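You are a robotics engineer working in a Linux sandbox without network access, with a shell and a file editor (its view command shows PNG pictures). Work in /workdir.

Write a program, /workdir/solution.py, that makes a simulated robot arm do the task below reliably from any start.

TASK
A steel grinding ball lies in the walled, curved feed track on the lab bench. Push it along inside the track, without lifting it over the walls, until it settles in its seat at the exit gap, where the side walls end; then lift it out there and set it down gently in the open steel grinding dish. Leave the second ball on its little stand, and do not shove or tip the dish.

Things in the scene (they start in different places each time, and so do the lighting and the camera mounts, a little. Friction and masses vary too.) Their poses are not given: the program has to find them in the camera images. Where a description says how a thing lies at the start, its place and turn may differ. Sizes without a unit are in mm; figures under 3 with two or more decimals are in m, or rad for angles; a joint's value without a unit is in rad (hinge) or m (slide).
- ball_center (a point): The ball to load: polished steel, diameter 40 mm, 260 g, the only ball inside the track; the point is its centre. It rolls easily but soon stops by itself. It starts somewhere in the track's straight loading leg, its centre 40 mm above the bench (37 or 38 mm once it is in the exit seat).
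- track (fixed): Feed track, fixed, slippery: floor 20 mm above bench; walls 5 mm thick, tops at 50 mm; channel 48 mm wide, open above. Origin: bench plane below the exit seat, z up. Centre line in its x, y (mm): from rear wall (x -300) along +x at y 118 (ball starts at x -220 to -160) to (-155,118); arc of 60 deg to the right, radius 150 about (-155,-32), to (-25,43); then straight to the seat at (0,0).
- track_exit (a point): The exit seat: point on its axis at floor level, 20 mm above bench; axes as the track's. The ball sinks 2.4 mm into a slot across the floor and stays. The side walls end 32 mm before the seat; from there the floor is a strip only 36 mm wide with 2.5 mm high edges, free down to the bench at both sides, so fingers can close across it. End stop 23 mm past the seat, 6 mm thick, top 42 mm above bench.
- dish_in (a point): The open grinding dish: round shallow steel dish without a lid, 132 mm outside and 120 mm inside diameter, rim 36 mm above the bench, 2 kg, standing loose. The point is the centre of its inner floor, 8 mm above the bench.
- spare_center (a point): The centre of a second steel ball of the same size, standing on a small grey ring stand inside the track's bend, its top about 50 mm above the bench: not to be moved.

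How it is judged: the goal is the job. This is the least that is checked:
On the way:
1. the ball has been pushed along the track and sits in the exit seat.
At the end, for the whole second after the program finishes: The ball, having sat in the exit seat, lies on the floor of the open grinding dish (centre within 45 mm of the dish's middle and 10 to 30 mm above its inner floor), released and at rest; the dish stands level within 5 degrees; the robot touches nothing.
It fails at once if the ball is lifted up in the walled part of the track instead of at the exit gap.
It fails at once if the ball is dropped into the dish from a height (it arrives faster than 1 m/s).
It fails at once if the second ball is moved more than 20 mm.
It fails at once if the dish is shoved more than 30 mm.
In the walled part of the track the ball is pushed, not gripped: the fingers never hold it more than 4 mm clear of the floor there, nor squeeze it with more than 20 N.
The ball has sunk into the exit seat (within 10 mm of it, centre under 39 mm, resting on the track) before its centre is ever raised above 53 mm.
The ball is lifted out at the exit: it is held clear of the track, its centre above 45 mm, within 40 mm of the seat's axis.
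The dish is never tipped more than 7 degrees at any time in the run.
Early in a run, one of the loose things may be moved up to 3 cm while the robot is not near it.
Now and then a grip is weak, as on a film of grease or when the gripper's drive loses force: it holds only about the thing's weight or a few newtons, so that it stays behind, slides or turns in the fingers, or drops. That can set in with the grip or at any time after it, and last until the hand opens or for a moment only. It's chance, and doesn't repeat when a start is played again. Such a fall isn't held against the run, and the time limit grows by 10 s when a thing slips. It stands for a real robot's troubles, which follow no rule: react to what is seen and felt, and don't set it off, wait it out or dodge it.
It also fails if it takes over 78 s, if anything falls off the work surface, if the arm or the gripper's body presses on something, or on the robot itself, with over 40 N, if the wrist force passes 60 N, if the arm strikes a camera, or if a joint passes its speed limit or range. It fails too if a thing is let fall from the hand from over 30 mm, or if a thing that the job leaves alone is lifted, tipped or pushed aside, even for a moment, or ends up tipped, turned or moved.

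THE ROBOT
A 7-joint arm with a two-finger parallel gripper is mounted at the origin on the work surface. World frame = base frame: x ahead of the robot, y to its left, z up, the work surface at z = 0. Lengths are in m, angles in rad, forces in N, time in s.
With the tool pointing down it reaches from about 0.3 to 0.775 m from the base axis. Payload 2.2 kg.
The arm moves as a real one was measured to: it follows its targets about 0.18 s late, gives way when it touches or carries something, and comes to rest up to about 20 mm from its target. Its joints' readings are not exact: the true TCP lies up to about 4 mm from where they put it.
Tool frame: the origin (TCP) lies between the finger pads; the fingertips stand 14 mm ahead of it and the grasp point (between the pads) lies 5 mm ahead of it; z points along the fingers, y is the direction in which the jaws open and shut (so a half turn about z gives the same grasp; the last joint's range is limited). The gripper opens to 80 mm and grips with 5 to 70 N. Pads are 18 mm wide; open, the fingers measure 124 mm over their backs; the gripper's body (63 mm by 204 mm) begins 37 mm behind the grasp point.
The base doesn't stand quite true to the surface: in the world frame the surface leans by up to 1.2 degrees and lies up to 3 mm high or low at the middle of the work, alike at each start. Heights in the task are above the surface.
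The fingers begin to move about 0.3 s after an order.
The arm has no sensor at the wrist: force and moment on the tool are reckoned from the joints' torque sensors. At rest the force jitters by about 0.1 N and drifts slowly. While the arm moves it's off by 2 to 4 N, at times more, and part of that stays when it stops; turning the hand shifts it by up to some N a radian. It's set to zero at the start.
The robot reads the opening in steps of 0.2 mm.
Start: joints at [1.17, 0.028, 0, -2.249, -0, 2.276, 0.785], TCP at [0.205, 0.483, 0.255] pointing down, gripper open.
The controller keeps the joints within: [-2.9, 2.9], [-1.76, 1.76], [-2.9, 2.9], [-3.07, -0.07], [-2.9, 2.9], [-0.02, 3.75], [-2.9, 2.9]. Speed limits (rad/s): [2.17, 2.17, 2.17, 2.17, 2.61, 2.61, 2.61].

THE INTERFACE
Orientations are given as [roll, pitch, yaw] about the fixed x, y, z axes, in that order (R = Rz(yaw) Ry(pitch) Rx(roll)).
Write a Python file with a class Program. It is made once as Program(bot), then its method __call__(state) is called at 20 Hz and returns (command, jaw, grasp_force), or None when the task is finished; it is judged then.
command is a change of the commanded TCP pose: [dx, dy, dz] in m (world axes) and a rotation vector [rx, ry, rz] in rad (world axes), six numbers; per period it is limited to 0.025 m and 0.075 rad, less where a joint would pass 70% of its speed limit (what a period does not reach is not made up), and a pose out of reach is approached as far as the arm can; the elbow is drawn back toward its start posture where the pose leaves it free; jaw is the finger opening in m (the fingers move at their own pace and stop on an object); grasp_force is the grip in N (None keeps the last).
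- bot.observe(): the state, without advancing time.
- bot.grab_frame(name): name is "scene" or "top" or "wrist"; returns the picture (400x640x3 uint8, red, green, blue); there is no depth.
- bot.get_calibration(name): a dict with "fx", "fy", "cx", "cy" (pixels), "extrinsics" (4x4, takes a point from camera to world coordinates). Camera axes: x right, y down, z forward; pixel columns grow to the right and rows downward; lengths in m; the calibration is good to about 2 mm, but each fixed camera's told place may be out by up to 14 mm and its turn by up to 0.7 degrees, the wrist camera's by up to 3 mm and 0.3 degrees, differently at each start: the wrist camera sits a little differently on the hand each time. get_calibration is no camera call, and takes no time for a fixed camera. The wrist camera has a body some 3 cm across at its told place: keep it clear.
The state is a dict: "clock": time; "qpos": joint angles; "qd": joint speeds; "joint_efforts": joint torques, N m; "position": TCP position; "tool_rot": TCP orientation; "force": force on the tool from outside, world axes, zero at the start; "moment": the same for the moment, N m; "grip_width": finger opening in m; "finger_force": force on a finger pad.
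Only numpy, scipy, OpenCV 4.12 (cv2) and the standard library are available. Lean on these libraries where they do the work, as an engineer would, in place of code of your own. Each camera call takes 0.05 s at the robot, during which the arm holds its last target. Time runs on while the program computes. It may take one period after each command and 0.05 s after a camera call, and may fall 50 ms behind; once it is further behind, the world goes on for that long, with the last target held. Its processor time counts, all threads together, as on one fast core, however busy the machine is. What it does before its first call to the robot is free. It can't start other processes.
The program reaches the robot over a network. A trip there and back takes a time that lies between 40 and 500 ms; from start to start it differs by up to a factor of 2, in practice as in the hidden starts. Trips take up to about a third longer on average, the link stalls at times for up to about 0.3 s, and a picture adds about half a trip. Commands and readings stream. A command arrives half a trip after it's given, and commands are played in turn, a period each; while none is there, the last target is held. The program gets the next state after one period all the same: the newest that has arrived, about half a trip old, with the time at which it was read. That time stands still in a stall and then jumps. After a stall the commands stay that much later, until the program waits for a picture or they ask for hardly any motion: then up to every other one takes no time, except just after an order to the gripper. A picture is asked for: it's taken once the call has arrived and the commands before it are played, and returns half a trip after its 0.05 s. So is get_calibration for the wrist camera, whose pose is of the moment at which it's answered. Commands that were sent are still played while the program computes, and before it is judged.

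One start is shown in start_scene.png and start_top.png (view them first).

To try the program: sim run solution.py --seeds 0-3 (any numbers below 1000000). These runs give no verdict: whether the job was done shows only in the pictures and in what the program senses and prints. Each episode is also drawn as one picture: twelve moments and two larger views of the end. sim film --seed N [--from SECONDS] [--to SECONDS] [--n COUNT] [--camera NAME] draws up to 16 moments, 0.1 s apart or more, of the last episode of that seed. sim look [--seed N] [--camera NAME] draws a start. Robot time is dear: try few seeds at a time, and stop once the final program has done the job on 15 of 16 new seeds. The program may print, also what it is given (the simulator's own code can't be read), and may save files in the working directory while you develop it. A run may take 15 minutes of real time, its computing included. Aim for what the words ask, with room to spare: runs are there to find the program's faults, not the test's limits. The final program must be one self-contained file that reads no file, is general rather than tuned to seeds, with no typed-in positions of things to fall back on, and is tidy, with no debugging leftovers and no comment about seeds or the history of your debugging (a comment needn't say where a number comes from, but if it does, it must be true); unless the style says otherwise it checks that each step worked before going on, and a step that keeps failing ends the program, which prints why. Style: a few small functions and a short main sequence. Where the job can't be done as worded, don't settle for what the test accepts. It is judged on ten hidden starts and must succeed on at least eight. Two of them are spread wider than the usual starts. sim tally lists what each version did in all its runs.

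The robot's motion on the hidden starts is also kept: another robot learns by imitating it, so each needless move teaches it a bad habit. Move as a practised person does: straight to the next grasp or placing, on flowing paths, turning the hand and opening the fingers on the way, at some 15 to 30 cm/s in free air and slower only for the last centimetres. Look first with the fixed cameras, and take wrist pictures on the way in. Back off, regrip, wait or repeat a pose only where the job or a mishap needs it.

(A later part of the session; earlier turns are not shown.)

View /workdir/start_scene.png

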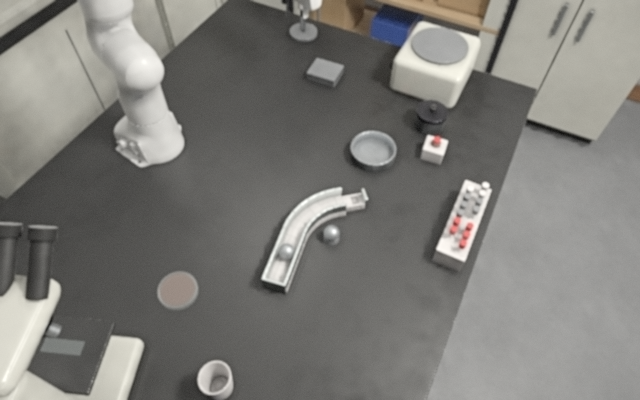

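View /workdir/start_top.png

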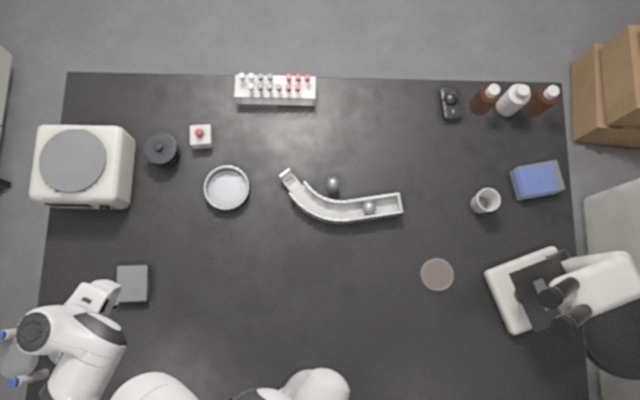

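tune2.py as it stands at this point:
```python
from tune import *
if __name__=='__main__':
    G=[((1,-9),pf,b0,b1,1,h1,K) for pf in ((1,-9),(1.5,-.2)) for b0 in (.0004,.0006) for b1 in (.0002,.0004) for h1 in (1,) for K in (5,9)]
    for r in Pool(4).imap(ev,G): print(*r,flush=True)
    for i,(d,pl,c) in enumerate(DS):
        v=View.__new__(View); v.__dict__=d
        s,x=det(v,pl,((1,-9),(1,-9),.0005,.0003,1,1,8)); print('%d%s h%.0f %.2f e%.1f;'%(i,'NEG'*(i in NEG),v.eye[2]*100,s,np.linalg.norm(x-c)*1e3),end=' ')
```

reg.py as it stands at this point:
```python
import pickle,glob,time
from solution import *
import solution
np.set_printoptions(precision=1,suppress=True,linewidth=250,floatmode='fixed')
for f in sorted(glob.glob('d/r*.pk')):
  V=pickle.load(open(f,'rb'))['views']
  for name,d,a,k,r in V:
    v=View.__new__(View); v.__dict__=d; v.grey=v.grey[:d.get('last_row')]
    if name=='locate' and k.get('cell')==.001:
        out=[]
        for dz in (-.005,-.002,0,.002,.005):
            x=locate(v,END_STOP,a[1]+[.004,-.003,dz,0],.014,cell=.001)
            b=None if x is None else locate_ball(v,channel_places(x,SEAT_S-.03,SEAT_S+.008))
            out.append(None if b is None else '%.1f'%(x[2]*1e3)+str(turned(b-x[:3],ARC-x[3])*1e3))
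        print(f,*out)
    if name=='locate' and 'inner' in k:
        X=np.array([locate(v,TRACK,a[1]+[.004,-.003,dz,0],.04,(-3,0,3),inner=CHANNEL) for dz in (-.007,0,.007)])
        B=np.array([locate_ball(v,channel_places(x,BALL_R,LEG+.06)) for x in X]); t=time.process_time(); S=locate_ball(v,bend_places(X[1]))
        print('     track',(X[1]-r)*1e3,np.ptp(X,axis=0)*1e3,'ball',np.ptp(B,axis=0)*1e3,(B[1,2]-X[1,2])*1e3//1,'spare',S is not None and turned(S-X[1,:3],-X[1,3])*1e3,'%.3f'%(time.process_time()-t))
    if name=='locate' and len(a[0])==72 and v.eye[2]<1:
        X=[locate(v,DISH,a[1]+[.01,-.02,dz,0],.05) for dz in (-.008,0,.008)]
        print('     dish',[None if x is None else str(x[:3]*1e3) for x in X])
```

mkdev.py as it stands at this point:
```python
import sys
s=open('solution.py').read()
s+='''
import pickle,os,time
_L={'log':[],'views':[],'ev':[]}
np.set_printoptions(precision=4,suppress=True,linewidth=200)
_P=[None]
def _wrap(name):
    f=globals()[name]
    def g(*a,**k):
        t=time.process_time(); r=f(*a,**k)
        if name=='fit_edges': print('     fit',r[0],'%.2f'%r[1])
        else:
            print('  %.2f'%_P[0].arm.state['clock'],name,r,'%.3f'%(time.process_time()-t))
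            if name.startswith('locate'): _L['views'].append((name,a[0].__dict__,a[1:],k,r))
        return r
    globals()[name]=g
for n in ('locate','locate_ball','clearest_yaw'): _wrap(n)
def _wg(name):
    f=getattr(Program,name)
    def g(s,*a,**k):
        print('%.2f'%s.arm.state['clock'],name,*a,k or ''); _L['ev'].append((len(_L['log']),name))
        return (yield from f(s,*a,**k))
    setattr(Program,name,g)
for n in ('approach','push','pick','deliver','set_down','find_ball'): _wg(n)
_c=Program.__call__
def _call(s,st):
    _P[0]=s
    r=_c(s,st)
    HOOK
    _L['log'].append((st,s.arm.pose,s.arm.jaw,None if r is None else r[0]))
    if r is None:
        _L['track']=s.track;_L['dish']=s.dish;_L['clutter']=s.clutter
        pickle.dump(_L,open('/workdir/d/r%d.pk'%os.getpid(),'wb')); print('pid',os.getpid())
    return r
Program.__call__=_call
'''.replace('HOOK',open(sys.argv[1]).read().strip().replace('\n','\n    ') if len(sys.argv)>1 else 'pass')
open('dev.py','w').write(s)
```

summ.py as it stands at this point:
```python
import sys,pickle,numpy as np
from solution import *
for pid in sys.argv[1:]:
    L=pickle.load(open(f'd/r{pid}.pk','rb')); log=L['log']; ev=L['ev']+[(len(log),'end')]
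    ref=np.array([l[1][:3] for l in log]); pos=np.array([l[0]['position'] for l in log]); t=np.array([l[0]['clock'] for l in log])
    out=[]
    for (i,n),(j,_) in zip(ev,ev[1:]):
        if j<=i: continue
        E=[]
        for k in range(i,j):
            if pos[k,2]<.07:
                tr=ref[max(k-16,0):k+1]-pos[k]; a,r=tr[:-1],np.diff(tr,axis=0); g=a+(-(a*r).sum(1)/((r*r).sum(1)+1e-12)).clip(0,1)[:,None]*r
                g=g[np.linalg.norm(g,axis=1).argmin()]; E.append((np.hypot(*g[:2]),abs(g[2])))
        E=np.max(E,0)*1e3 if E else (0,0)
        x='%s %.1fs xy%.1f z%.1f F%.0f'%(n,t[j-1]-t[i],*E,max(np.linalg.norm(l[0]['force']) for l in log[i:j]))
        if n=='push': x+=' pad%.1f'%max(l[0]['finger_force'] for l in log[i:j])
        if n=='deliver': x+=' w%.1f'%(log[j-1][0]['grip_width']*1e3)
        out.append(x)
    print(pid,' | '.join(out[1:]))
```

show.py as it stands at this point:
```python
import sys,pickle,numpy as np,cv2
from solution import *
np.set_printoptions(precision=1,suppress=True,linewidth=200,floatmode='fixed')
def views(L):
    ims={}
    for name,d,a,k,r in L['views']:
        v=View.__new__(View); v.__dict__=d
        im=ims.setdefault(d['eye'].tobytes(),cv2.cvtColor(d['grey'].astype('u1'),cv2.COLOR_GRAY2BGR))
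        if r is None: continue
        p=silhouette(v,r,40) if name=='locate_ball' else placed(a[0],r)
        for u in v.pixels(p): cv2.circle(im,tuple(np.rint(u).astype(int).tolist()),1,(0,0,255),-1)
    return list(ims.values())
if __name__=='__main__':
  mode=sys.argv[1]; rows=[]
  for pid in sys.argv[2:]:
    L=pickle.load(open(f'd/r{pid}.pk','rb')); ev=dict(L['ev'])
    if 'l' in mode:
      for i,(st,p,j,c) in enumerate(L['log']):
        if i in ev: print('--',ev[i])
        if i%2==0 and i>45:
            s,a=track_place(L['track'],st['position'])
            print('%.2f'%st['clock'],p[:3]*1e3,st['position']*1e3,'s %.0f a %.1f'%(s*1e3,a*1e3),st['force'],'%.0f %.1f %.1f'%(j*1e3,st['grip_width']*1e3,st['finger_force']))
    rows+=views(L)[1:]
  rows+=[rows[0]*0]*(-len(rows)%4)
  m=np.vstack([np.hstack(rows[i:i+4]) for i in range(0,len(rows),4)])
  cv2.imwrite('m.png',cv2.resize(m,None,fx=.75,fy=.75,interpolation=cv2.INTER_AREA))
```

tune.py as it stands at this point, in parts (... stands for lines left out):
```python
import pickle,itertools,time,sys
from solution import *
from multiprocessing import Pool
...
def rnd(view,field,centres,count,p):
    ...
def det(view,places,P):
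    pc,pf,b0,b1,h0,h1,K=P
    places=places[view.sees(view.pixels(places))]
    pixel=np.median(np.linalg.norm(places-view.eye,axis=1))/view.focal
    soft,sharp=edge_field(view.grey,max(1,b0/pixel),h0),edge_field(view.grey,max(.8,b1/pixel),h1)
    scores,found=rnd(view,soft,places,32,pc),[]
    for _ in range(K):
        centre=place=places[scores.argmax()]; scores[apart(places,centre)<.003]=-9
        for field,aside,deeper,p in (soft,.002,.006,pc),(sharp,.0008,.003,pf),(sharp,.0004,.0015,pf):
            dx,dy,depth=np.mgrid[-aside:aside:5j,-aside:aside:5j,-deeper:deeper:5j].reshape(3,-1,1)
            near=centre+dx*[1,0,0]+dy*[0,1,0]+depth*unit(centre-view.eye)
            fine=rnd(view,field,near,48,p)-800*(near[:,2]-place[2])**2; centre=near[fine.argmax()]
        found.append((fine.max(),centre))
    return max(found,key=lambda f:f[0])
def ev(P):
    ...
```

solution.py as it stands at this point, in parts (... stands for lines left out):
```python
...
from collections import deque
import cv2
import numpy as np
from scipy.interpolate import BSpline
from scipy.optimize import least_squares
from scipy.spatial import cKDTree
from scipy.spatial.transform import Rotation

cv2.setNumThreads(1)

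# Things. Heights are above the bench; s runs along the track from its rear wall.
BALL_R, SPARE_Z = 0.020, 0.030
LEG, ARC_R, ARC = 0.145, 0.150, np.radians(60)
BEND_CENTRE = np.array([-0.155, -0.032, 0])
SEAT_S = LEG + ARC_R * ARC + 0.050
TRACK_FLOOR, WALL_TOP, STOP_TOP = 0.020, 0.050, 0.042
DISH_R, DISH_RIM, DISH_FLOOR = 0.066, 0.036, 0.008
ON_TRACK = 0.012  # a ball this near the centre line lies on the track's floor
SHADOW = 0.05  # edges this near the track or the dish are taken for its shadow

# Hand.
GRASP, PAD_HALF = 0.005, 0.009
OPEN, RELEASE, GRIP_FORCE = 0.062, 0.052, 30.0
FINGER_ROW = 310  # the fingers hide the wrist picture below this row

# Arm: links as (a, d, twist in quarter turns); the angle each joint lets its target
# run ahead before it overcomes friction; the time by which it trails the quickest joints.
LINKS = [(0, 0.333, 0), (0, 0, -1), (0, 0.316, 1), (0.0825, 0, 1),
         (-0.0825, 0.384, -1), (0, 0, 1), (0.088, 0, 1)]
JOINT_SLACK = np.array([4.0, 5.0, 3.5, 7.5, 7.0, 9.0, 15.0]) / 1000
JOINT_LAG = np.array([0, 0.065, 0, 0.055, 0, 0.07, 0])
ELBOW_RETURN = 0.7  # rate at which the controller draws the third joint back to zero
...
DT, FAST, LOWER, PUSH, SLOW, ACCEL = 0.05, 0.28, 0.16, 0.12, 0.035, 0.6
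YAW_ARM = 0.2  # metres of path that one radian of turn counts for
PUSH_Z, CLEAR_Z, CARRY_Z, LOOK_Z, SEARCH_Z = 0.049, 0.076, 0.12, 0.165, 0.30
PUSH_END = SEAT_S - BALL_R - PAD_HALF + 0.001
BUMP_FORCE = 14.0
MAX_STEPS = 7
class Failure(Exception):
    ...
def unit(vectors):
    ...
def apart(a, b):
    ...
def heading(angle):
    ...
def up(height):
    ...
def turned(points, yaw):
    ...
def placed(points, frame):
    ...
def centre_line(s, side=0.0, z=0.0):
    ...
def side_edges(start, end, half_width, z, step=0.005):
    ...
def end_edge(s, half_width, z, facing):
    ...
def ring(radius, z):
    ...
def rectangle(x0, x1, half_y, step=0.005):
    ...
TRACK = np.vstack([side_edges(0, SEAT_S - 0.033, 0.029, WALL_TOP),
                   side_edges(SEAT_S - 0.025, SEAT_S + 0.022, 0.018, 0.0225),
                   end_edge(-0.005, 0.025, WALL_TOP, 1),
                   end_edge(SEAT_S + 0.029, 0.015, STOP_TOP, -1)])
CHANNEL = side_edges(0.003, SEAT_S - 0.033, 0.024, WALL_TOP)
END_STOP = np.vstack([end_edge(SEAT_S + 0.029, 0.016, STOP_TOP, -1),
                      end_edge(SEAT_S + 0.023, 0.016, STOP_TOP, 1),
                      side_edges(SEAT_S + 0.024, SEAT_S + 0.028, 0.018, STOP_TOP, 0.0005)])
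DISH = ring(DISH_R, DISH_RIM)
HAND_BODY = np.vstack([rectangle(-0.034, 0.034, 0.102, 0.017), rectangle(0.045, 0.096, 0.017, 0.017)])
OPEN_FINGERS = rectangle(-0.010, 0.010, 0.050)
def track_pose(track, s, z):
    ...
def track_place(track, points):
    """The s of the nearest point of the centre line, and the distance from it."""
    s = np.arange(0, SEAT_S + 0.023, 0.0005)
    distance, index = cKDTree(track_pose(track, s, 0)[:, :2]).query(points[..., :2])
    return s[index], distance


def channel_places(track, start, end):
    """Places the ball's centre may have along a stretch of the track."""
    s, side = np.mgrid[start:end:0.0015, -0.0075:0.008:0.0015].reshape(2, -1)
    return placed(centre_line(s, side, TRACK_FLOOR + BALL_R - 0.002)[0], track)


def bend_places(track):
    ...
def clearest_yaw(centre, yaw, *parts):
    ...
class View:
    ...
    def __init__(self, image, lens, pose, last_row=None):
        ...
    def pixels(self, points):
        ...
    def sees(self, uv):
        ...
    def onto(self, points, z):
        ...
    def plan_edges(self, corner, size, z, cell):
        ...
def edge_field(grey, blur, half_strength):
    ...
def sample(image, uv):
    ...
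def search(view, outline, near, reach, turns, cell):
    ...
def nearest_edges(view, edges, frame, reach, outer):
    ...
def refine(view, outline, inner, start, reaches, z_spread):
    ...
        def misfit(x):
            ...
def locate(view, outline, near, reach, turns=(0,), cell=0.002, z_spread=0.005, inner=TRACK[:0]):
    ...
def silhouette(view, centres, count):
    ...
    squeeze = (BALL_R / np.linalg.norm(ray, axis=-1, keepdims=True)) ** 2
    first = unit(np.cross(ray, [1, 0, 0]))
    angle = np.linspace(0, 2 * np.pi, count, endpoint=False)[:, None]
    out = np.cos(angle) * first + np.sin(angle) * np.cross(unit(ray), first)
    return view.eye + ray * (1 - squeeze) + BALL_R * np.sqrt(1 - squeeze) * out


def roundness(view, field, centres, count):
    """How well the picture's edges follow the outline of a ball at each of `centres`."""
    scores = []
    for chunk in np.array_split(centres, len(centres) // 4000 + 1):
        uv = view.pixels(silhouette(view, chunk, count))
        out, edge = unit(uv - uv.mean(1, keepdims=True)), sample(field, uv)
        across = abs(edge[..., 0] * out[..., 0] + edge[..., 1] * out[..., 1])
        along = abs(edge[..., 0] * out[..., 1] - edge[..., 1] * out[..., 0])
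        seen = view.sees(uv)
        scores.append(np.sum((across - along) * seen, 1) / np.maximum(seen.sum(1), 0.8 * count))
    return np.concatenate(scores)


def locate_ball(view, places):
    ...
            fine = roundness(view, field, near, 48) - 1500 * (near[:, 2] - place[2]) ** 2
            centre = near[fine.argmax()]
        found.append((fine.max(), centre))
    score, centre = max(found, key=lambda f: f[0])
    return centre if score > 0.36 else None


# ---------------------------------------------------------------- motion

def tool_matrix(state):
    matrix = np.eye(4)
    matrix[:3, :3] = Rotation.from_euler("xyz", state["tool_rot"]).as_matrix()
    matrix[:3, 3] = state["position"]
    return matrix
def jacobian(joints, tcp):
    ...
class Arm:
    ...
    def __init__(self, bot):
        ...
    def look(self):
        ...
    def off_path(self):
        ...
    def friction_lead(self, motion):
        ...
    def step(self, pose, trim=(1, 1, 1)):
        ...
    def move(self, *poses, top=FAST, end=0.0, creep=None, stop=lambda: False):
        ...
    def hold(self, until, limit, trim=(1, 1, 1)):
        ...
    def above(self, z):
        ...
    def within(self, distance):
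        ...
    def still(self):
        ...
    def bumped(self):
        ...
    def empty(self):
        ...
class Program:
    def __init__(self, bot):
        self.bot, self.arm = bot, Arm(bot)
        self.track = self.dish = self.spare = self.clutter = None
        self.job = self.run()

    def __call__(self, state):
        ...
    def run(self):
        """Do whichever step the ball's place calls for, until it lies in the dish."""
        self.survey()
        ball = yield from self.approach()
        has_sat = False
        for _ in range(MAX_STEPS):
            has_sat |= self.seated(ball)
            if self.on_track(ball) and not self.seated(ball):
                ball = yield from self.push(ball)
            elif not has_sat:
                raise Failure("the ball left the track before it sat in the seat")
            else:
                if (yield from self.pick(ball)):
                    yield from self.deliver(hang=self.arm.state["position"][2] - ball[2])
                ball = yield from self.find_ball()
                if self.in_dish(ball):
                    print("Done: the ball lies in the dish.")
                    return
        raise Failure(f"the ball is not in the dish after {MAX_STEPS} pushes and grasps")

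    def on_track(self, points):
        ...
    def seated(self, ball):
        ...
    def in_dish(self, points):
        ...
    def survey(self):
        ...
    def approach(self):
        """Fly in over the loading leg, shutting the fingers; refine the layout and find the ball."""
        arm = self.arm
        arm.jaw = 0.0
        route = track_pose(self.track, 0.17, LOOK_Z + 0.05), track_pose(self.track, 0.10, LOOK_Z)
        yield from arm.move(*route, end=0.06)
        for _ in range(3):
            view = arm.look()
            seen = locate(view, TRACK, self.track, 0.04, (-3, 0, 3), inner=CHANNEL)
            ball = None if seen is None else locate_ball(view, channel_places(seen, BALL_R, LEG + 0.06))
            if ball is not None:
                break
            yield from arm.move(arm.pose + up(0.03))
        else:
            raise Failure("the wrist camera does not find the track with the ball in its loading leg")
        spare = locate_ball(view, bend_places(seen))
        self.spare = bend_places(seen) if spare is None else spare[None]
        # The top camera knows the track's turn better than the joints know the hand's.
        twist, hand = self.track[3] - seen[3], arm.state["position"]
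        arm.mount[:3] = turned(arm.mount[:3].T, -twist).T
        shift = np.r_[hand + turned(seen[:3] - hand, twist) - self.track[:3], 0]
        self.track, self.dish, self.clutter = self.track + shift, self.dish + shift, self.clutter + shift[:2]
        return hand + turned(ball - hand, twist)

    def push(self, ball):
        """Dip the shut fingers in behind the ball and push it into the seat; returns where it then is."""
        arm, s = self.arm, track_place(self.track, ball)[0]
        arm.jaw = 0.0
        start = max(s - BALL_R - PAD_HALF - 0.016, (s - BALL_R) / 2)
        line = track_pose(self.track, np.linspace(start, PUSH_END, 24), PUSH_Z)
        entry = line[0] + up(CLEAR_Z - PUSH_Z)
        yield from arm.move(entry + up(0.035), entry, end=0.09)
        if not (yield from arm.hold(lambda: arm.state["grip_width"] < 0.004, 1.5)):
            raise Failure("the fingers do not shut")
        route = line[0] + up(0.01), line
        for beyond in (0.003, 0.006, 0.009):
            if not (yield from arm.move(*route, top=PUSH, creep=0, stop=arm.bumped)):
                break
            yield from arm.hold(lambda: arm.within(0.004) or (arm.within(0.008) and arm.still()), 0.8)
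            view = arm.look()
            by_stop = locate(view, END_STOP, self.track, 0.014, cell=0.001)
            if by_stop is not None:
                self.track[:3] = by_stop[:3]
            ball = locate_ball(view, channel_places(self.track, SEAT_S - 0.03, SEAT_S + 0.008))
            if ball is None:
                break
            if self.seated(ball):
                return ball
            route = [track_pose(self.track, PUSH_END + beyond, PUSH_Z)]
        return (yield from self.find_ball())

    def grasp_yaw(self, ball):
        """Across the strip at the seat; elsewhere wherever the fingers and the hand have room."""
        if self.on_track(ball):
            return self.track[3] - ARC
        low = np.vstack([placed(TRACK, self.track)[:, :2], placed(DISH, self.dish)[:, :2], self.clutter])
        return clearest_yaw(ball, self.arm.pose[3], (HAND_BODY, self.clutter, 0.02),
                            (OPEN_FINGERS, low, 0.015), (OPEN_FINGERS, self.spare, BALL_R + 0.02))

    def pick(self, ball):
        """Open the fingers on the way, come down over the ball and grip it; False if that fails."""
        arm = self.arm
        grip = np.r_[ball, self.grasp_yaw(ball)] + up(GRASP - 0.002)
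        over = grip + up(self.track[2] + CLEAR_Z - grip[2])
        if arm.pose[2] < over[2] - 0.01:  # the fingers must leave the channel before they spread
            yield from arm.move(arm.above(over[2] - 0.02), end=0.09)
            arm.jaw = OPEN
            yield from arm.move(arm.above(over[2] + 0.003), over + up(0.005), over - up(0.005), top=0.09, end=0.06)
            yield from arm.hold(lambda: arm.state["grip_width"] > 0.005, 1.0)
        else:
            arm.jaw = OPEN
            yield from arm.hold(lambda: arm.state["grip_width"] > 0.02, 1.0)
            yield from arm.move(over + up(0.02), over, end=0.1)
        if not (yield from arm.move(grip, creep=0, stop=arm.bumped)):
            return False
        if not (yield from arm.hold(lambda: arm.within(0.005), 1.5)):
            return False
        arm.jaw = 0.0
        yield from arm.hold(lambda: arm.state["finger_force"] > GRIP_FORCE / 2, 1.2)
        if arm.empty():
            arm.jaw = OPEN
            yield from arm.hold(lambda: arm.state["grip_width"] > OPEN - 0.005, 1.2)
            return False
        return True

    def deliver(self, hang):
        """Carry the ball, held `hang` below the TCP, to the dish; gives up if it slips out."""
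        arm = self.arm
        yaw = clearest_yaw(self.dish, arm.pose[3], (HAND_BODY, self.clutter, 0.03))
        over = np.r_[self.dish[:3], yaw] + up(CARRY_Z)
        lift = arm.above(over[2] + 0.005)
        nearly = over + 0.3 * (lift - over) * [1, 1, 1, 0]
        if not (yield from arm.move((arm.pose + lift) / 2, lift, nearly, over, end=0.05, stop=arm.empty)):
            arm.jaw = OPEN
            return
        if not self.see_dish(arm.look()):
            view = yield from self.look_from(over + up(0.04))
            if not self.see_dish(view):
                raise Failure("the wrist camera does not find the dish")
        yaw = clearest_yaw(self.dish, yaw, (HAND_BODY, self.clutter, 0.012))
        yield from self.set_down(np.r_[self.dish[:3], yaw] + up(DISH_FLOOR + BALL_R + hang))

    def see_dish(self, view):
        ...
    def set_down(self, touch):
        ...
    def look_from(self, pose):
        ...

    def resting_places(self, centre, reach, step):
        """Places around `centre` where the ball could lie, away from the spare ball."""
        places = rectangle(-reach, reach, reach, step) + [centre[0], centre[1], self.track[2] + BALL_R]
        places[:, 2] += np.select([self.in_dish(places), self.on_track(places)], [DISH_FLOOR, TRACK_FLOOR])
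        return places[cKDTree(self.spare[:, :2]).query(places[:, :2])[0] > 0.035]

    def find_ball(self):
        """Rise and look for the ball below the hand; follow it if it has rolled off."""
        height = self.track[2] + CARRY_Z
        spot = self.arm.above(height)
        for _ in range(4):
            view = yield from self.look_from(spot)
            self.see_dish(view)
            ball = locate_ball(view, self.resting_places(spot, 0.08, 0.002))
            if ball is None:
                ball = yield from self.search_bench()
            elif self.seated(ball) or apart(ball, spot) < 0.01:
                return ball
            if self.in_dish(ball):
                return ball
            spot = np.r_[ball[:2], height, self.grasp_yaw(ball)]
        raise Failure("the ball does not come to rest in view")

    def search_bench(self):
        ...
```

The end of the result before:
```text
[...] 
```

```bash
cd /workdir; sed -i 's/edge_field(view.grey,max(.8,b1\/pixel),h1)/edge_field(view.grey-cv2.GaussianBlur(view.grey,(0,0),HP),max(.8,b1\/pixel),h1)/; s/pc,pf,b0,b1,h0,h1,K=P/pc,pf,b0,b1,h0,h1,K,HP=P/' tune.py; cat > tune2.py <<'E'
from tune import *
if __name__=='__main__':
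    G=[((1,-9),pf,.0005,.0002,1,h1,6,HP) for pf in ((1,-9),(1.5,-.2),(1.5,-9)) for h1 in (.5,1) for HP in (4,8)]
    for r in Pool(4).imap(ev,G): print(*r,flush=True)
E
OMP_NUM_THREADS=1 OPENBLAS_NUM_THREADS=1 python3 tune2.py
```

```text
((1, -9), (1, -9), 0.0005, 0.0002, 1, 0.5, 6, 4) 6 [0.45 0.55 0.58] [0.49 0.49 0.49] [28, 30, 30, 40, 60, 60]
((1, -9), (1, -9), 0.0005, 0.0002, 1, 0.5, 6, 8) 9 [0.48 0.57 0.61] [0.51 0.51 0.52] [16, 28, 30, 30, 33, 38, 40, 40, 60]
((1, -9), (1, -9), 0.0005, 0.0002, 1, 1, 6, 4) 7 [0.39 0.5  0.54] [0.47 0.47 0.47] [24, 28, 30, 30, 40, 60, 60]
((1, -9), (1, -9), 0.0005, 0.0002, 1, 1, 6, 8) 7 [0.43 0.53 0.57] [0.49 0.49 0.5 ] [28, 30, 30, 38, 40, 40, 60]
((1, -9), (1.5, -0.2), 0.0005, 0.0002, 1, 0.5, 6, 4) 5 [0.44 0.49 0.51] [0.38 0.39 0.39] [28, 30, 30, 38, 40]
((1, -9), (1.5, -0.2), 0.0005, 0.0002, 1, 0.5, 6, 8) 8 [0.38 0.49 0.54] [0.41 0.42 0.42] [16, 24, 28, 30, 30, 33, 38, 40]
((1, -9), (1.5, -0.2), 0.0005, 0.0002, 1, 1, 6, 4) 5 [0.39 0.44 0.48] [0.37 0.37 0.38] [28, 30, 30, 38, 40]
((1, -9), (1.5, -0.2), 0.0005, 0.0002, 1, 1, 6, 8) 7 [0.35 0.46 0.51] [0.39 0.4  0.4 ] [16, 24, 28, 30, 30, 38, 40]
((1, -9), (1.5, -9), 0.0005, 0.0002, 1, 0.5, 6, 4) 8 [0.36 0.45 0.49] [0.33 0.34 0.35] [28, 30, 30, 33, 38, 40, 60, 60]
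((1, -9), (1.5, -9), 0.0005, 0.0002, 1, 0.5, 6, 8) 8 [0.35 0.47 0.51] [0.36 0.37 0.38] [28, 30, 30, 33, 38, 40, 40, 60]
((1, -9), (1.5, -9), 0.0005, 0.0002, 1, 1, 6, 4) 7 [0.34 0.41 0.45] [0.32 0.33 0.33] [28, 30, 30, 38, 40, 60, 60]
((1, -9), (1.5, -9), 0.0005, 0.0002, 1, 1, 6, 8) 8 [0.33 0.45 0.47] [0.35 0.35 0.36] [16, 28, 30, 30, 38, 40, 40, 60]
```

```bash
cd /workdir; python3 - <<'E'
s=open('solution.py').read()
def rep(a,b):
    global s
    assert s.count(a)==1,a
    s=s.replace(a,b)
a=s.index("def roundness"); b=s.index("# ---------------------------------------------------------------- motion")
s=s[:a]+'''def roundness(view, field, centres, count, strict=False):
    """How well the picture's edges follow the outline of a ball at each of `centres`."""
    scores = []
    for chunk in np.array_split(centres, len(centres) // 4000 + 1):
        uv = view.pixels(silhouette(view, chunk, count))
        out, edge = unit(uv - uv.mean(1, keepdims=True)), sample(field, uv)
        across = abs(edge[..., 0] * out[..., 0] + edge[..., 1] * out[..., 1])
        along = abs(edge[..., 0] * out[..., 1] - edge[..., 1] * out[..., 0])
        agree = np.maximum(across - 1.5 * along, -0.2) if strict else across - along
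        seen = view.sees(uv)
        scores.append(np.sum(agree * seen, 1) / np.maximum(seen.sum(1), 0.8 * count))
    return np.concatenate(scores)


def locate_ball(view, places, least=0.3):
    """Centre of the roundest thing of a ball's size near one of `places`; None if under `least`."""
    places = places[view.sees(view.pixels(places))]
    if not len(places):
        return None
    pixel = np.median(np.linalg.norm(places - view.eye, axis=1)) / view.focal
    soft, sharp = edge_field(view.grey, max(1, 0.0005 / pixel), 1), edge_field(view.grey, 0.8, 1)
    scores, found = roundness(view, soft, places, 32), []
    for _ in range(5):  # shadows and highlights are round too, so the best few get a closer look
        centre = place = places[scores.argmax()]
        scores[apart(places, centre) < 0.003] = -1
        for field, aside, deeper in (soft, 0.002, 0.006), (sharp, 0.0008, 0.003), (sharp, 0.0004, 0.0015):
            dx, dy, depth = np.mgrid[-aside:aside:5j, -aside:aside:5j, -deeper:deeper:5j].reshape(3, -1, 1)
            near = centre + dx * [1, 0, 0] + dy * [0, 1, 0] + depth * unit(centre - view.eye)
            fine = roundness(view, field, near, 48, field is sharp) - 800 * (near[:, 2] - place[2]) ** 2
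            centre = near[fine.argmax()]
        found.append((fine.max(), centre))
    score, centre = max(found, key=lambda f: f[0])
    return centre if score > least else None


'''+s[b:]
rep("ON_TRACK = 0.012 ","ON_TRACK = 0.018 ")
rep("GRASP, PAD_HALF = 0.005, 0.009","TIP, GRASP, PAD_HALF = 0.014, 0.005, 0.009")
rep("self.track = self.dish = self.spare = self.clutter = None","self.track = self.channel = self.dish = self.spare = self.clutter = None")
rep("""        return hand + turned(ball - hand, twist)
""","""        self.channel = self.track.copy()  # for pushing; `track` is later matched to the exit
        return hand + turned(ball - hand, twist)
""")
rep("""        arm, s = self.arm, track_place(self.track, ball)[0]
        arm.jaw = 0.0
        start = max(s - BALL_R - PAD_HALF - 0.016, (s - BALL_R) / 2)
        line = track_pose(self.track, np.linspace(start, PUSH_END, 24), PUSH_Z)
        entry = line[0] + up(CLEAR_Z - PUSH_Z)
""","""        arm = self.arm
        arm.jaw = 0.0
        line = push_line(self.channel, track_place(self.channel, ball)[0])
        entry = line[0] + up(self.channel[2] + CLEAR_Z - line[0, 2])
""")
rep("route = line[0] + up(0.01), line","route = (2 * line[0] + entry) / 3, line")
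rep('''def channel_places(''','''def push_line(track, ball_s):
    """Hand poses from behind the ball to the seat; near the rear wall they keep above it."""
    behind = ball_s - BALL_R - PAD_HALF
    s = np.linspace(max(behind - 0.016, min(behind, 0.012)), PUSH_END, 24)
    return track_pose(track, s, np.interp(s, [0.012, 0.032], [WALL_TOP + TIP + 0.001, PUSH_Z]))


def channel_places(''')
rep('''        """Across the strip at the seat; elsewhere wherever the fingers and the hand have room."""
        if self.on_track(ball):
            return self.track[3] - ARC
''','''        """Jaws across the track; elsewhere wherever the fingers and the hand have room."""
        if self.on_track(ball):
            return track_pose(self.track, track_place(self.track, ball)[0], 0)[3]
''')
rep("yield from self.deliver(hang=self.arm.state[\"position\"][2] - ball[2])","yield from self.deliver(ball)")
rep('''    def deliver(self, hang):
        """Carry the ball, held `hang` below the TCP, to the dish; gives up if it slips out."""
        arm = self.arm
''','''    def deliver(self, ball):
        """Lift the ball from where it was gripped and set it in the dish; gives up if it slips out."""
        arm = self.arm
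        hang = arm.state["position"][2] - ball[2]
''')
rep("""        lift = arm.above(over[2] + 0.005)
""","""        lift = arm.above(over[2] + 0.005)
        if self.seated(ball):  # lean away from the end stop
            lift[:3] -= 0.01 * heading(lift[3])
""")
a=s.index("    def find_ball(self)")
s=s[:a]+'''    def follow_ball(self, spot):
        """Look from low over `spot`, and again over the ball until it is seen at rest; or None."""
        for _ in range(3):
            spot[2] = self.track[2] + CARRY_Z
            view = yield from self.look_from(spot)
            self.see_dish(view)
            ball = locate_ball(view, self.resting_places(spot, 0.08, 0.002), least=0.38)
            if ball is None or self.in_dish(ball) or self.seated(ball) or apart(ball, spot) < 0.01:
                return ball
            spot = np.r_[ball, self.grasp_yaw(ball)]
        return None

    def find_ball(self):
        """Rise and look for the ball below the hand; then from high up: here, along the track, around."""
        here = np.r_[self.arm.state["position"], self.arm.pose[3]]
        ball = yield from self.follow_ball(here.copy())
        around = [here[:2] + step for step in ((0.2, 0), (0, 0.2), (-0.2, 0), (0, -0.2))]
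        for place in here[:2], track_pose(self.track, LEG - 0.04, 0)[:2], *around:
            if ball is not None:
                break
            radius = np.linalg.norm(place)
            spot = np.r_[place * np.clip(radius, 0.33, 0.72) / radius, SEARCH_Z, here[3]]
            view = yield from self.look_from(spot)
            self.see_dish(view)
            glimpse = locate_ball(view, self.resting_places(spot, 0.33, 0.003), least=0.4)
            if glimpse is not None:
                ball = yield from self.follow_ball(np.r_[glimpse, self.grasp_yaw(glimpse)])
        if ball is None:
            raise Failure("the ball is lost")
        return ball
'''
open('solution.py','w').write(s)
E
python3 - <<'E'
import pickle
from solution import *
DS=pickle.load(open('d/ds.pk','rb')); NEG={15,23,32,*range(42,51)}
for i,(d,pl,c) in enumerate(DS):
    v=View.__new__(View); v.__dict__=d
    x=locate_ball(v,pl,.3 if len(pl)<1500 else .38 if v.eye[2]<.3 else .4)
    if (x is None)!=(i in NEG) or (x is not None and np.linalg.norm(x-c)>.003): print(i,x,c)
E
python3 reg.py | grep '^d/'
cat > hook.txt <<'E'
if r is not None and _L['ev'] and _L['ev'][-1][1]=='deliver' and sum(e[1]=='deliver' for e in _L['ev'])==1:
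    if len(_L['log'])-_L['ev'][-1][0] in range(DROP,DROP+2): r=(r[0],.043,r[2])
E
```

```text
61 [0.60223421 0.17295401 0.03863524] [0.59610471 0.17259594 0.03289802]
64 None [ 0.69382567 -0.07716442  0.0359331 ]
d/r10225.pk -3.9[-0.2 -0.4 36.6] -3.9[-0.3 -0.4 36.6] -3.8[-0.2 -0.4 36.6] -3.8[-0.2 -0.4 36.6] -3.9[-0.2 -0.4 36.6]
d/r10227.pk 1.7[-0.8  0.2 36.7] 1.5[-0.8  0.2 36.7] 1.7[-0.8  0.2 36.7] 1.7[-0.8  0.2 36.7] 1.7[-0.9  0.4 36.0]
d/r10228.pk -3.2[ 0.5 -1.4 38.0] -3.2[ 0.5 -1.4 38.0] -3.2[ 0.5 -1.4 38.0] -2.9[ 0.1 -1.4 37.4] -3.2[ 0.5 -1.4 38.0]
d/r12747.pk -2.2[ 0.0 -0.3 37.3] -2.2[ 0.0 -0.3 37.3] -2.2[ 0.0 -0.3 37.3] -2.2[ 0.0 -0.3 37.3] -2.2[ 0.0 -0.3 37.4]
d/r12748.pk -0.2[-0.5 -0.7 36.7] -0.0[-0.6 -0.9 36.7] -0.1[-0.6 -0.9 36.7] -0.1[-0.6 -0.9 36.7] -0.2[-0.5 -0.7 36.7]
d/r17133.pk -3.0[ 1.1 -1.9 38.0] -3.0[ 1.3 -1.9 38.0] -3.0[ 1.3 -1.9 38.0] -2.9[ 1.3 -1.9 38.0] -2.9[ 1.3 -1.9 38.0]
d/r18430.pk -3.2[-2.4 -0.1 31.4] -3.2[-2.6 -0.2 31.4] -3.2[-2.6 -0.2 31.4] -3.2[-2.4 -0.1 31.4] -3.2[-2.4 -0.1 31.4]
d/r6583.pk -2.0[ 0.1  0.2 37.3] -2.0[-0.1  0.1 37.3] -2.0[ 0.1  0.2 37.3] -2.0[-0.1  0.1 37.3] -2.0[ 0.1  0.2 37.3]
d/r6586.pk -2.9[ 0.1 -0.2 37.3] -2.9[ 0.1 -0.2 37.3] -2.9[ 0.1 -0.2 37.3] -2.9[ 0.1 -0.2 37.3] -2.9[ 0.1 -0.2 37.3]
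d/r6589.pk 1.5[-0.2 -0.2 37.3] 1.5[-0.4 -0.4 36.7] 1.5[-0.3 -0.2 36.7] 1.5[-0.2 -0.2 37.3] 1.2[-0.2 -0.4 37.3]
d/r6590.pk -3.6[-9.8  3.9 39.9] -3.5[-9.8  3.9 39.9] -3.5[-9.8  3.9 39.9] -3.5[-9.8  3.9 39.9] -3.6[-10.0   4.1  39.3]
```

```bash
cd /workdir; python3 - <<'E'
s=open('solution.py').read()
def rep(a,b):
    global s
    assert s.count(a)==1,a
    s=s.replace(a,b)
rep("BALL_R, SPARE_Z = 0.020, 0.030","BALL_R, SEATED_Z, SPARE_Z = 0.020, 0.0376, 0.030")
rep("""            if self.seated(ball):
                return ball
""","""            if self.seated(ball):
                return view.onto(ball, self.track[2] + SEATED_Z)
""")
rep("""            if ball is None or self.in_dish(ball) or self.seated(ball) or apart(ball, spot) < 0.01:
                return ball
""","""            if ball is not None and self.seated(ball):
                return view.onto(ball, self.track[2] + SEATED_Z)
            if ball is None or self.in_dish(ball) or apart(ball, spot) < 0.01:
                return ball
""")
open('solution.py','w').write(s)
E
sed -i 's/DROP+2/DROP+3/' hook.txt; cat > go.sh <<'E'
rm -f out.txt; for c in "$@"; do set -- $c; sed "s/DROP/$1/" hook.txt > h.txt; python3 mkdev.py h.txt && python3 -m py_compile dev.py && sim run dev.py --seeds $2 >> out.txt; done; grep -v 'clearest' out.txt; P=$(grep ' pid' out.txt | awk '{print $2}'); python3 summ.py $P; python3 show.py v $P
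E
bash go.sh "1 100" "5 102"
```

View /workdir/m.png

```text
seed 100: stopped at 9.29 s: the program stopped with an error, or used up its computing time (9.29 s, 0.34 s of it while the program computed)
  peaks (forces smoothed over 0.04 s; joint_speed as a share of its limit): {'wrist_N': 1.55, 'joint_speed': 0.32}
  printed:
    Traceback (most recent call last):
      File "/workdir/dev.py", line 710, in _call
        if len(_L['log'])-_L['ev'][-1][0] in range(1,DROP+3): r=(r[0],.043,r[2])
                                                     ^^^^
    NameError: name 'DROP' is not defined
      0.03 locate [ 0.697  -0.0445  0.      1.1813] 0.259
      0.03 locate [0.5393 0.3032 0.     0.0003] 0.028
    0.03 approach 
      3.60 locate [ 0.7046 -0.0403 -0.0026  1.154 ] 0.024
      3.60 locate_ball [ 0.5307 -0.1415  0.0354] 0.032
      3.60 locate_ball [ 0.6265 -0.1459  0.0301] 0.028
    3.60 push [ 0.5297 -0.141   0.0354] 
      7.32 locate [ 0.702  -0.0279 -0.003   1.1728] 0.007
      7.32 locate_ball [ 0.7007 -0.0274  0.0316] 0.024
    7.32 pick [ 0.7022 -0.0275  0.0346] 
    9.27 deliver [ 0.7022 -0.0275  0.0346] 
seed 100 drawn, picture: /workdir/pics/film_23_100.png
1 run
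seed 102: stopped at 9.20 s: the program stopped with an error, or used up its computing time (9.2 s, 0.31 s of it while the program computed)
  peaks (forces smoothed over 0.04 s; joint_speed as a share of its limit): {'wrist_N': 1.45, 'joint_speed': 0.37}
  printed:
    Traceback (most recent call last):
      File "/workdir/dev.py", line 710, in _call
        if len(_L['log'])-_L['ev'][-1][0] in range(5,DROP+3): r=(r[0],.043,r[2])
                                                     ^^^^
    NameError: name 'DROP' is not defined
      0.03 locate [0.6015 0.0806 0.     1.3343] 0.286
      0.03 locate [0.6557 0.2744 0.     0.0012] 0.031
    0.03 approach 
      3.13 locate [ 0.5913  0.0633 -0.0026  1.3069] 0.021
      3.13 locate_ball [ 0.4302 -0.0794  0.0354] 0.028
      3.13 locate_ball [ 0.5393 -0.0475  0.0253] 0.024
    3.13 push [ 0.4301 -0.0796  0.0354] 
      7.23 locate [ 0.5884  0.0707 -0.0033  1.3377] 0.010
      7.23 locate_ball [0.5861 0.0698 0.0287] 0.028
    7.23 pick [0.589  0.0702 0.0343] 
    9.18 deliver [0.589  0.0702 0.0343] 
seed 102 drawn, picture: /workdir/pics/film_24_102.png
1 run
Traceback (most recent call last):
  File "/workdir/show.py", line 24, in <module>
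    rows+=[rows[0]*0]*(-len(rows)%4)
           ~~~~^^^
IndexError: list index out of range
```

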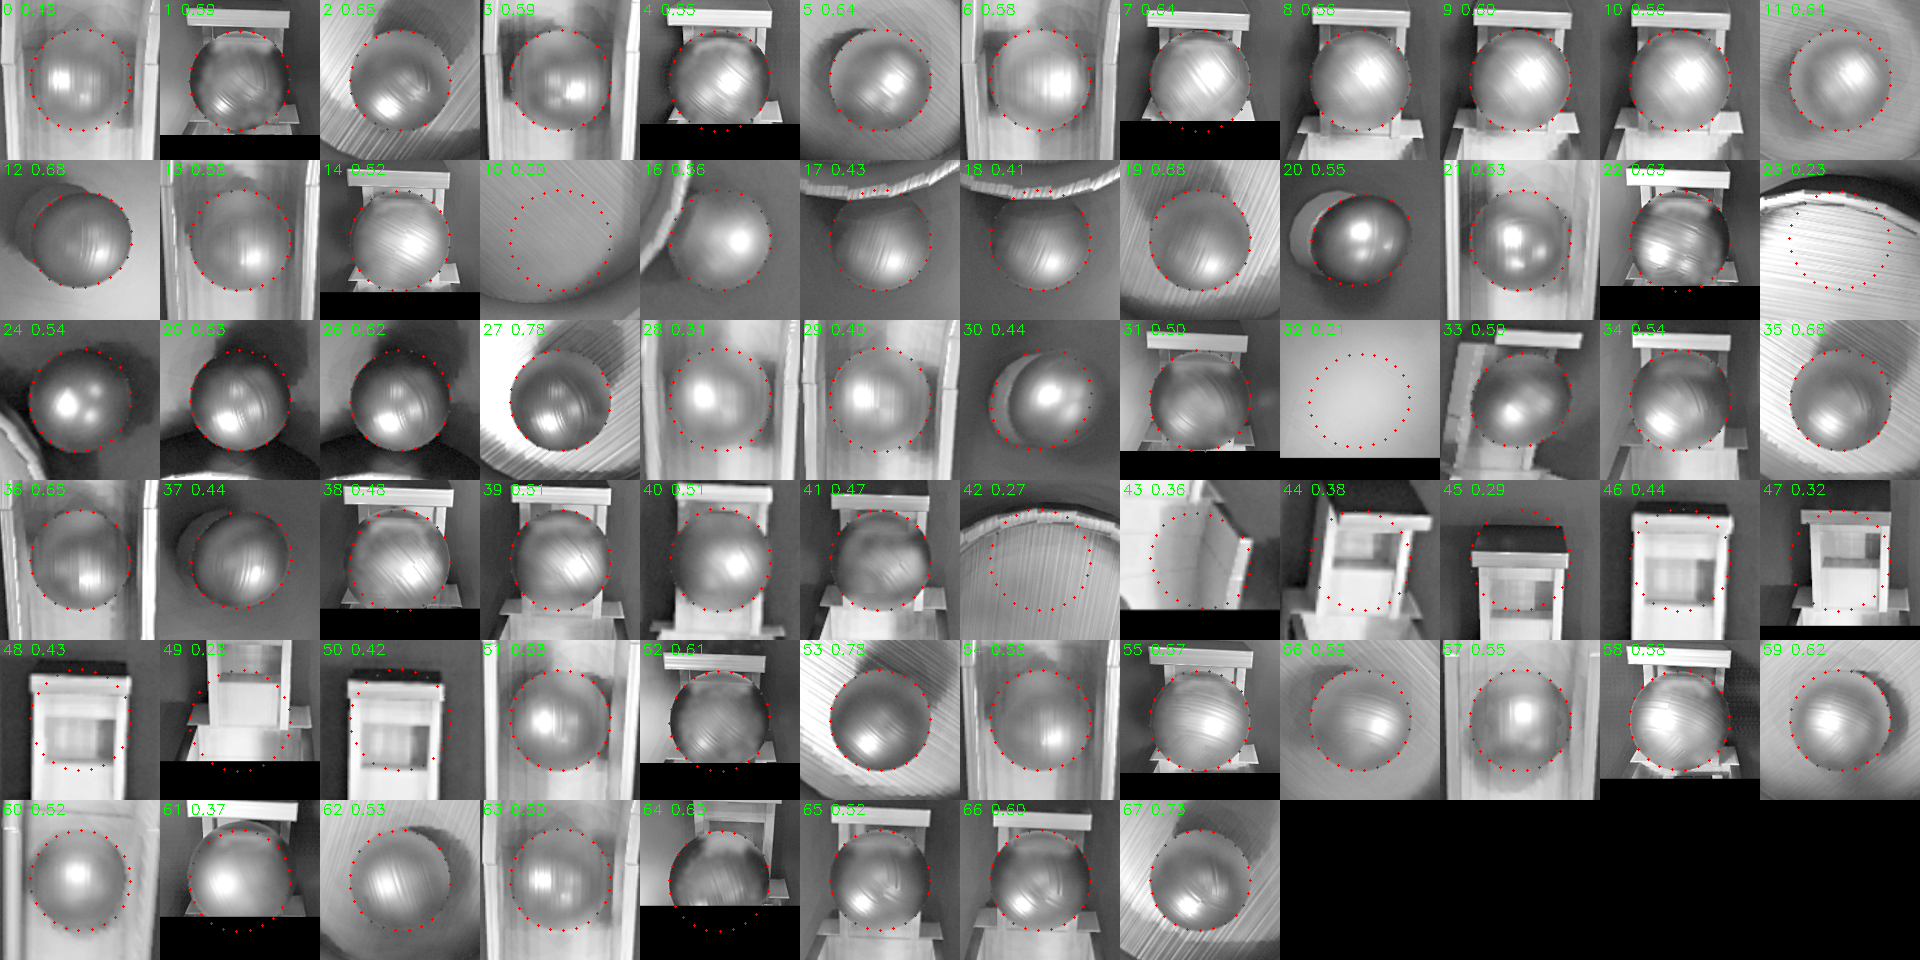

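```bash
cd /workdir; python3 - <<'E'
s=open('solution.py').read()
def rep(a,b):
    global s
    assert s.count(a)==1,a
    s=s.replace(a,b)
rep("""            if self.seated(ball):
                return view.onto(ball, self.track[2] + SEATED_Z)
""","""            ball = view.onto(ball, self.track[2] + SEATED_Z)
            if self.seated(ball):
                return ball
""")
rep("""            if ball is not None and self.seated(ball):
                return view.onto(ball, self.track[2] + SEATED_Z)
            if ball is None or self.in_dish(ball) or apart(ball, spot) < 0.01:
""","""            if ball is None:
                break
            if self.on_track(ball):
                ball = view.onto(ball, self.track[2] + SEATED_Z)
            if self.in_dish(ball) or self.seated(ball) or apart(ball, spot) < 0.01:
""")
open('solution.py','w').write(s)
E
sed -i 's#s/DROP/$1/#s/DROP/$1/g#' go.sh; sed "s/DROP/1/g" hook.txt; grep -c '/g' go.sh
bash go.sh "1 100" "6 102"; cp m.png m1.png
python3 mkdev.py; cat >> dev.py <<'E'
_ap=Program.approach
def _ap2(s):
    ball=yield from _ap(s); a=s.arm; b=track_place(s.track,ball)[0]
    yield from a.move(track_pose(s.track,b+.045,.11),track_pose(s.track,b+.045,CLEAR_Z))
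    yield from a.move(track_pose(s.track,b+.045,PUSH_Z),top=.08)
    yield from a.move(track_pose(s.track,.048,PUSH_Z),top=.05)
    yield from a.hold(lambda:False,.6)
    return (yield from s.find_ball())
Program.approach=_ap2
E
python3 -m py_compile dev.py && sim run dev.py --seeds 103 > out2.txt; grep -v clearest out2.txt
```

View /workdir/m1.png

```text
if r is not None and _L['ev'] and _L['ev'][-1][1]=='deliver' and sum(e[1]=='deliver' for e in _L['ev'])==1:
    if len(_L['log'])-_L['ev'][-1][0] in range(1,1+3): r=(r[0],.043,r[2])
1
seed 100: ran (19.85 s, 0.42 s of it while the program computed)
  peaks (forces smoothed over 0.04 s; joint_speed as a share of its limit): {'wrist_N': 4.87, 'joint_speed': 0.32}
  printed:
      0.03 locate [ 0.697  -0.0445  0.      1.1813] 0.254
      0.03 locate [0.5393 0.3032 0.     0.0003] 0.028
    0.03 approach 
      3.54 locate [ 0.7047 -0.0401 -0.0027  1.1537] 0.025
      3.54 locate_ball [ 0.5316 -0.142   0.0302] 0.027
      3.54 locate_ball [ 0.6265 -0.1456  0.0294] 0.028
    3.54 push [ 0.5305 -0.1414  0.0302] 
      7.24 locate [ 0.702  -0.0279 -0.003   1.1729] 0.009
      7.24 locate_ball [ 0.7025 -0.0279  0.0336] 0.020
    7.24 pick [ 0.7029 -0.028   0.0346] 
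    9.19 deliver [ 0.7029 -0.028   0.0346] 
    9.94 find_ball 
      11.32 locate None 0.006
      11.32 locate_ball [ 0.7012 -0.0306  0.0322] 0.052
    11.32 pick [ 0.7022 -0.0303  0.0346] 
    13.07 deliver [ 0.7022 -0.0303  0.0346] 
      15.29 locate [ 0.5407  0.3236 -0.0019 -0.1177] 0.007
    15.29 set_down [0.5407 0.3236 0.0306 0.1341] 
    17.04 find_ball 
      18.43 locate [ 0.5443  0.3212 -0.0005 -0.1054] 0.032
      18.43 locate_ball [0.5403 0.3211 0.0277] 0.044
    Done: the ball lies in the dish.
    pid 21662
seed 100 drawn, picture: /workdir/pics/film_25_100.png
1 run
seed 102: ran (25.19 s, 1.51 s of it while the program computed)
  peaks (forces smoothed over 0.04 s; joint_speed as a share of its limit): {'wrist_N': 3.89, 'joint_speed': 0.5}
  printed:
      0.03 locate [0.6015 0.0806 0.     1.3343] 0.216
      0.03 locate [0.6557 0.2744 0.     0.0012] 0.028
    0.03 approach 
      3.12 locate [ 0.591   0.0627 -0.003   1.3084] 0.019
      3.12 locate_ball [ 0.4302 -0.0802  0.035 ] 0.027
      3.12 locate_ball [ 0.5391 -0.0481  0.0249] 0.024
    3.12 push [ 0.4302 -0.0804  0.035 ] 
      7.23 locate [ 0.5885  0.0707 -0.0032  1.3351] 0.008
      7.23 locate_ball [0.5861 0.0697 0.0289] 0.020
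    7.23 pick [0.589  0.07   0.0344] 
    9.18 deliver [0.589  0.07   0.0344] 
    10.13 find_ball 
      11.45 locate [ 0.6429  0.2612 -0.0051  0.0028] 0.010
      11.45 locate_ball None 0.060
      12.89 locate [ 0.6454  0.2541 -0.0107  0.0019] 0.011
      12.89 locate_ball None 0.139
      14.89 locate None 0.010
      14.89 locate_ball None 0.138
      17.39 locate [ 0.645   0.2541 -0.0107  0.0175] 0.009
      17.39 locate_ball None 0.151
      19.46 locate [ 0.6466  0.2525 -0.0048  0.0543] 0.010
      19.46 locate_ball None 0.143
      21.44 locate None 0.007
      21.44 locate_ball None 0.136
      23.65 locate None 0.017
      23.65 locate_ball None 0.143
    Stopped: the ball is lost.
    pid 22732
seed 102 drawn, picture: /workdir/pics/film_26_102.png
1 run
21662 push 3.6s xy4.2 z1.6 F7 pad0.4 | pick 2.0s xy5.5 z2.2 F5 | deliver 0.7s xy7.4 z0.8 F6 w32.9 | find_ball 1.2s xy0.0 z0.0 F8 | pick 1.8s xy3.4 z1.6 F6 | deliver 2.0s xy6.4 z0.7 F7 w38.8 | set_down 1.9s xy9.8 z2.8 F7 | find_ball 1.2s xy4.4 z4.8 F4
22732 push 3.9s xy4.8 z2.3 F4 pad0.3 | pick 2.1s xy5.1 z4.8 F3 | deliver 0.9s xy5.4 z0.6 F6 w36.1 | find_ball 13.4s xy0.0 z0.0 F5
seed 103: ran (26.82 s, 0.69 s of it while the program computed)
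  peaks (forces smoothed over 0.04 s; joint_speed as a share of its limit): {'wrist_N': 22.46, 'joint_speed': 0.42}
  printed:
      0.03 locate [0.5344 0.1185 0.     1.669 ] 0.241
      0.03 locate [ 0.3679  0.4141  0.     -0.001 ] 0.036
    0.03 approach 
      3.22 locate [ 0.5399  0.0841 -0.0012  1.6452] 0.022
      3.22 locate_ball [ 0.4346 -0.0942  0.0354] 0.028
      3.22 locate_ball [ 0.5249 -0.046   0.0233] 0.028
    7.65 find_ball 
      8.94 locate None 0.008
      8.94 locate_ball [ 0.4414 -0.2014  0.0369] 0.052
      9.90 locate None 0.006
      9.90 locate_ball [ 0.4415 -0.2007  0.0361] 0.051
    9.90 push [ 0.4415 -0.2005  0.0364] 
    10.82 find_ball 
      12.11 locate None 0.010
      12.11 locate_ball [ 0.4398 -0.1872  0.0374] 0.048
      13.12 locate None 0.008
      13.12 locate_ball [ 0.4398 -0.188   0.0368] 0.047
    13.12 push [ 0.4398 -0.1882  0.0364] 
      17.52 locate [0.5338 0.0918 0.0002 1.6629] 0.008
      17.52 locate_ball [0.5341 0.0922 0.0375] 0.020
    17.52 pick [0.5343 0.0922 0.0378] 
    20.02 deliver [0.5343 0.0922 0.0378] 
      22.21 locate [ 0.3713  0.3862  0.0038 -0.0963] 0.012
    22.21 set_down [0.3713 0.3862 0.03   1.2326] 
    24.01 find_ball 
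      25.40 locate [ 0.3707  0.3861  0.0033 -0.127 ] 0.010
      25.40 locate_ball [0.3759 0.3838 0.0322] 0.052
    Done: the ball lies in the dish.
    pid 23651
seed 103 drawn, picture: /workdir/pics/film_27_103.png
1 run
```

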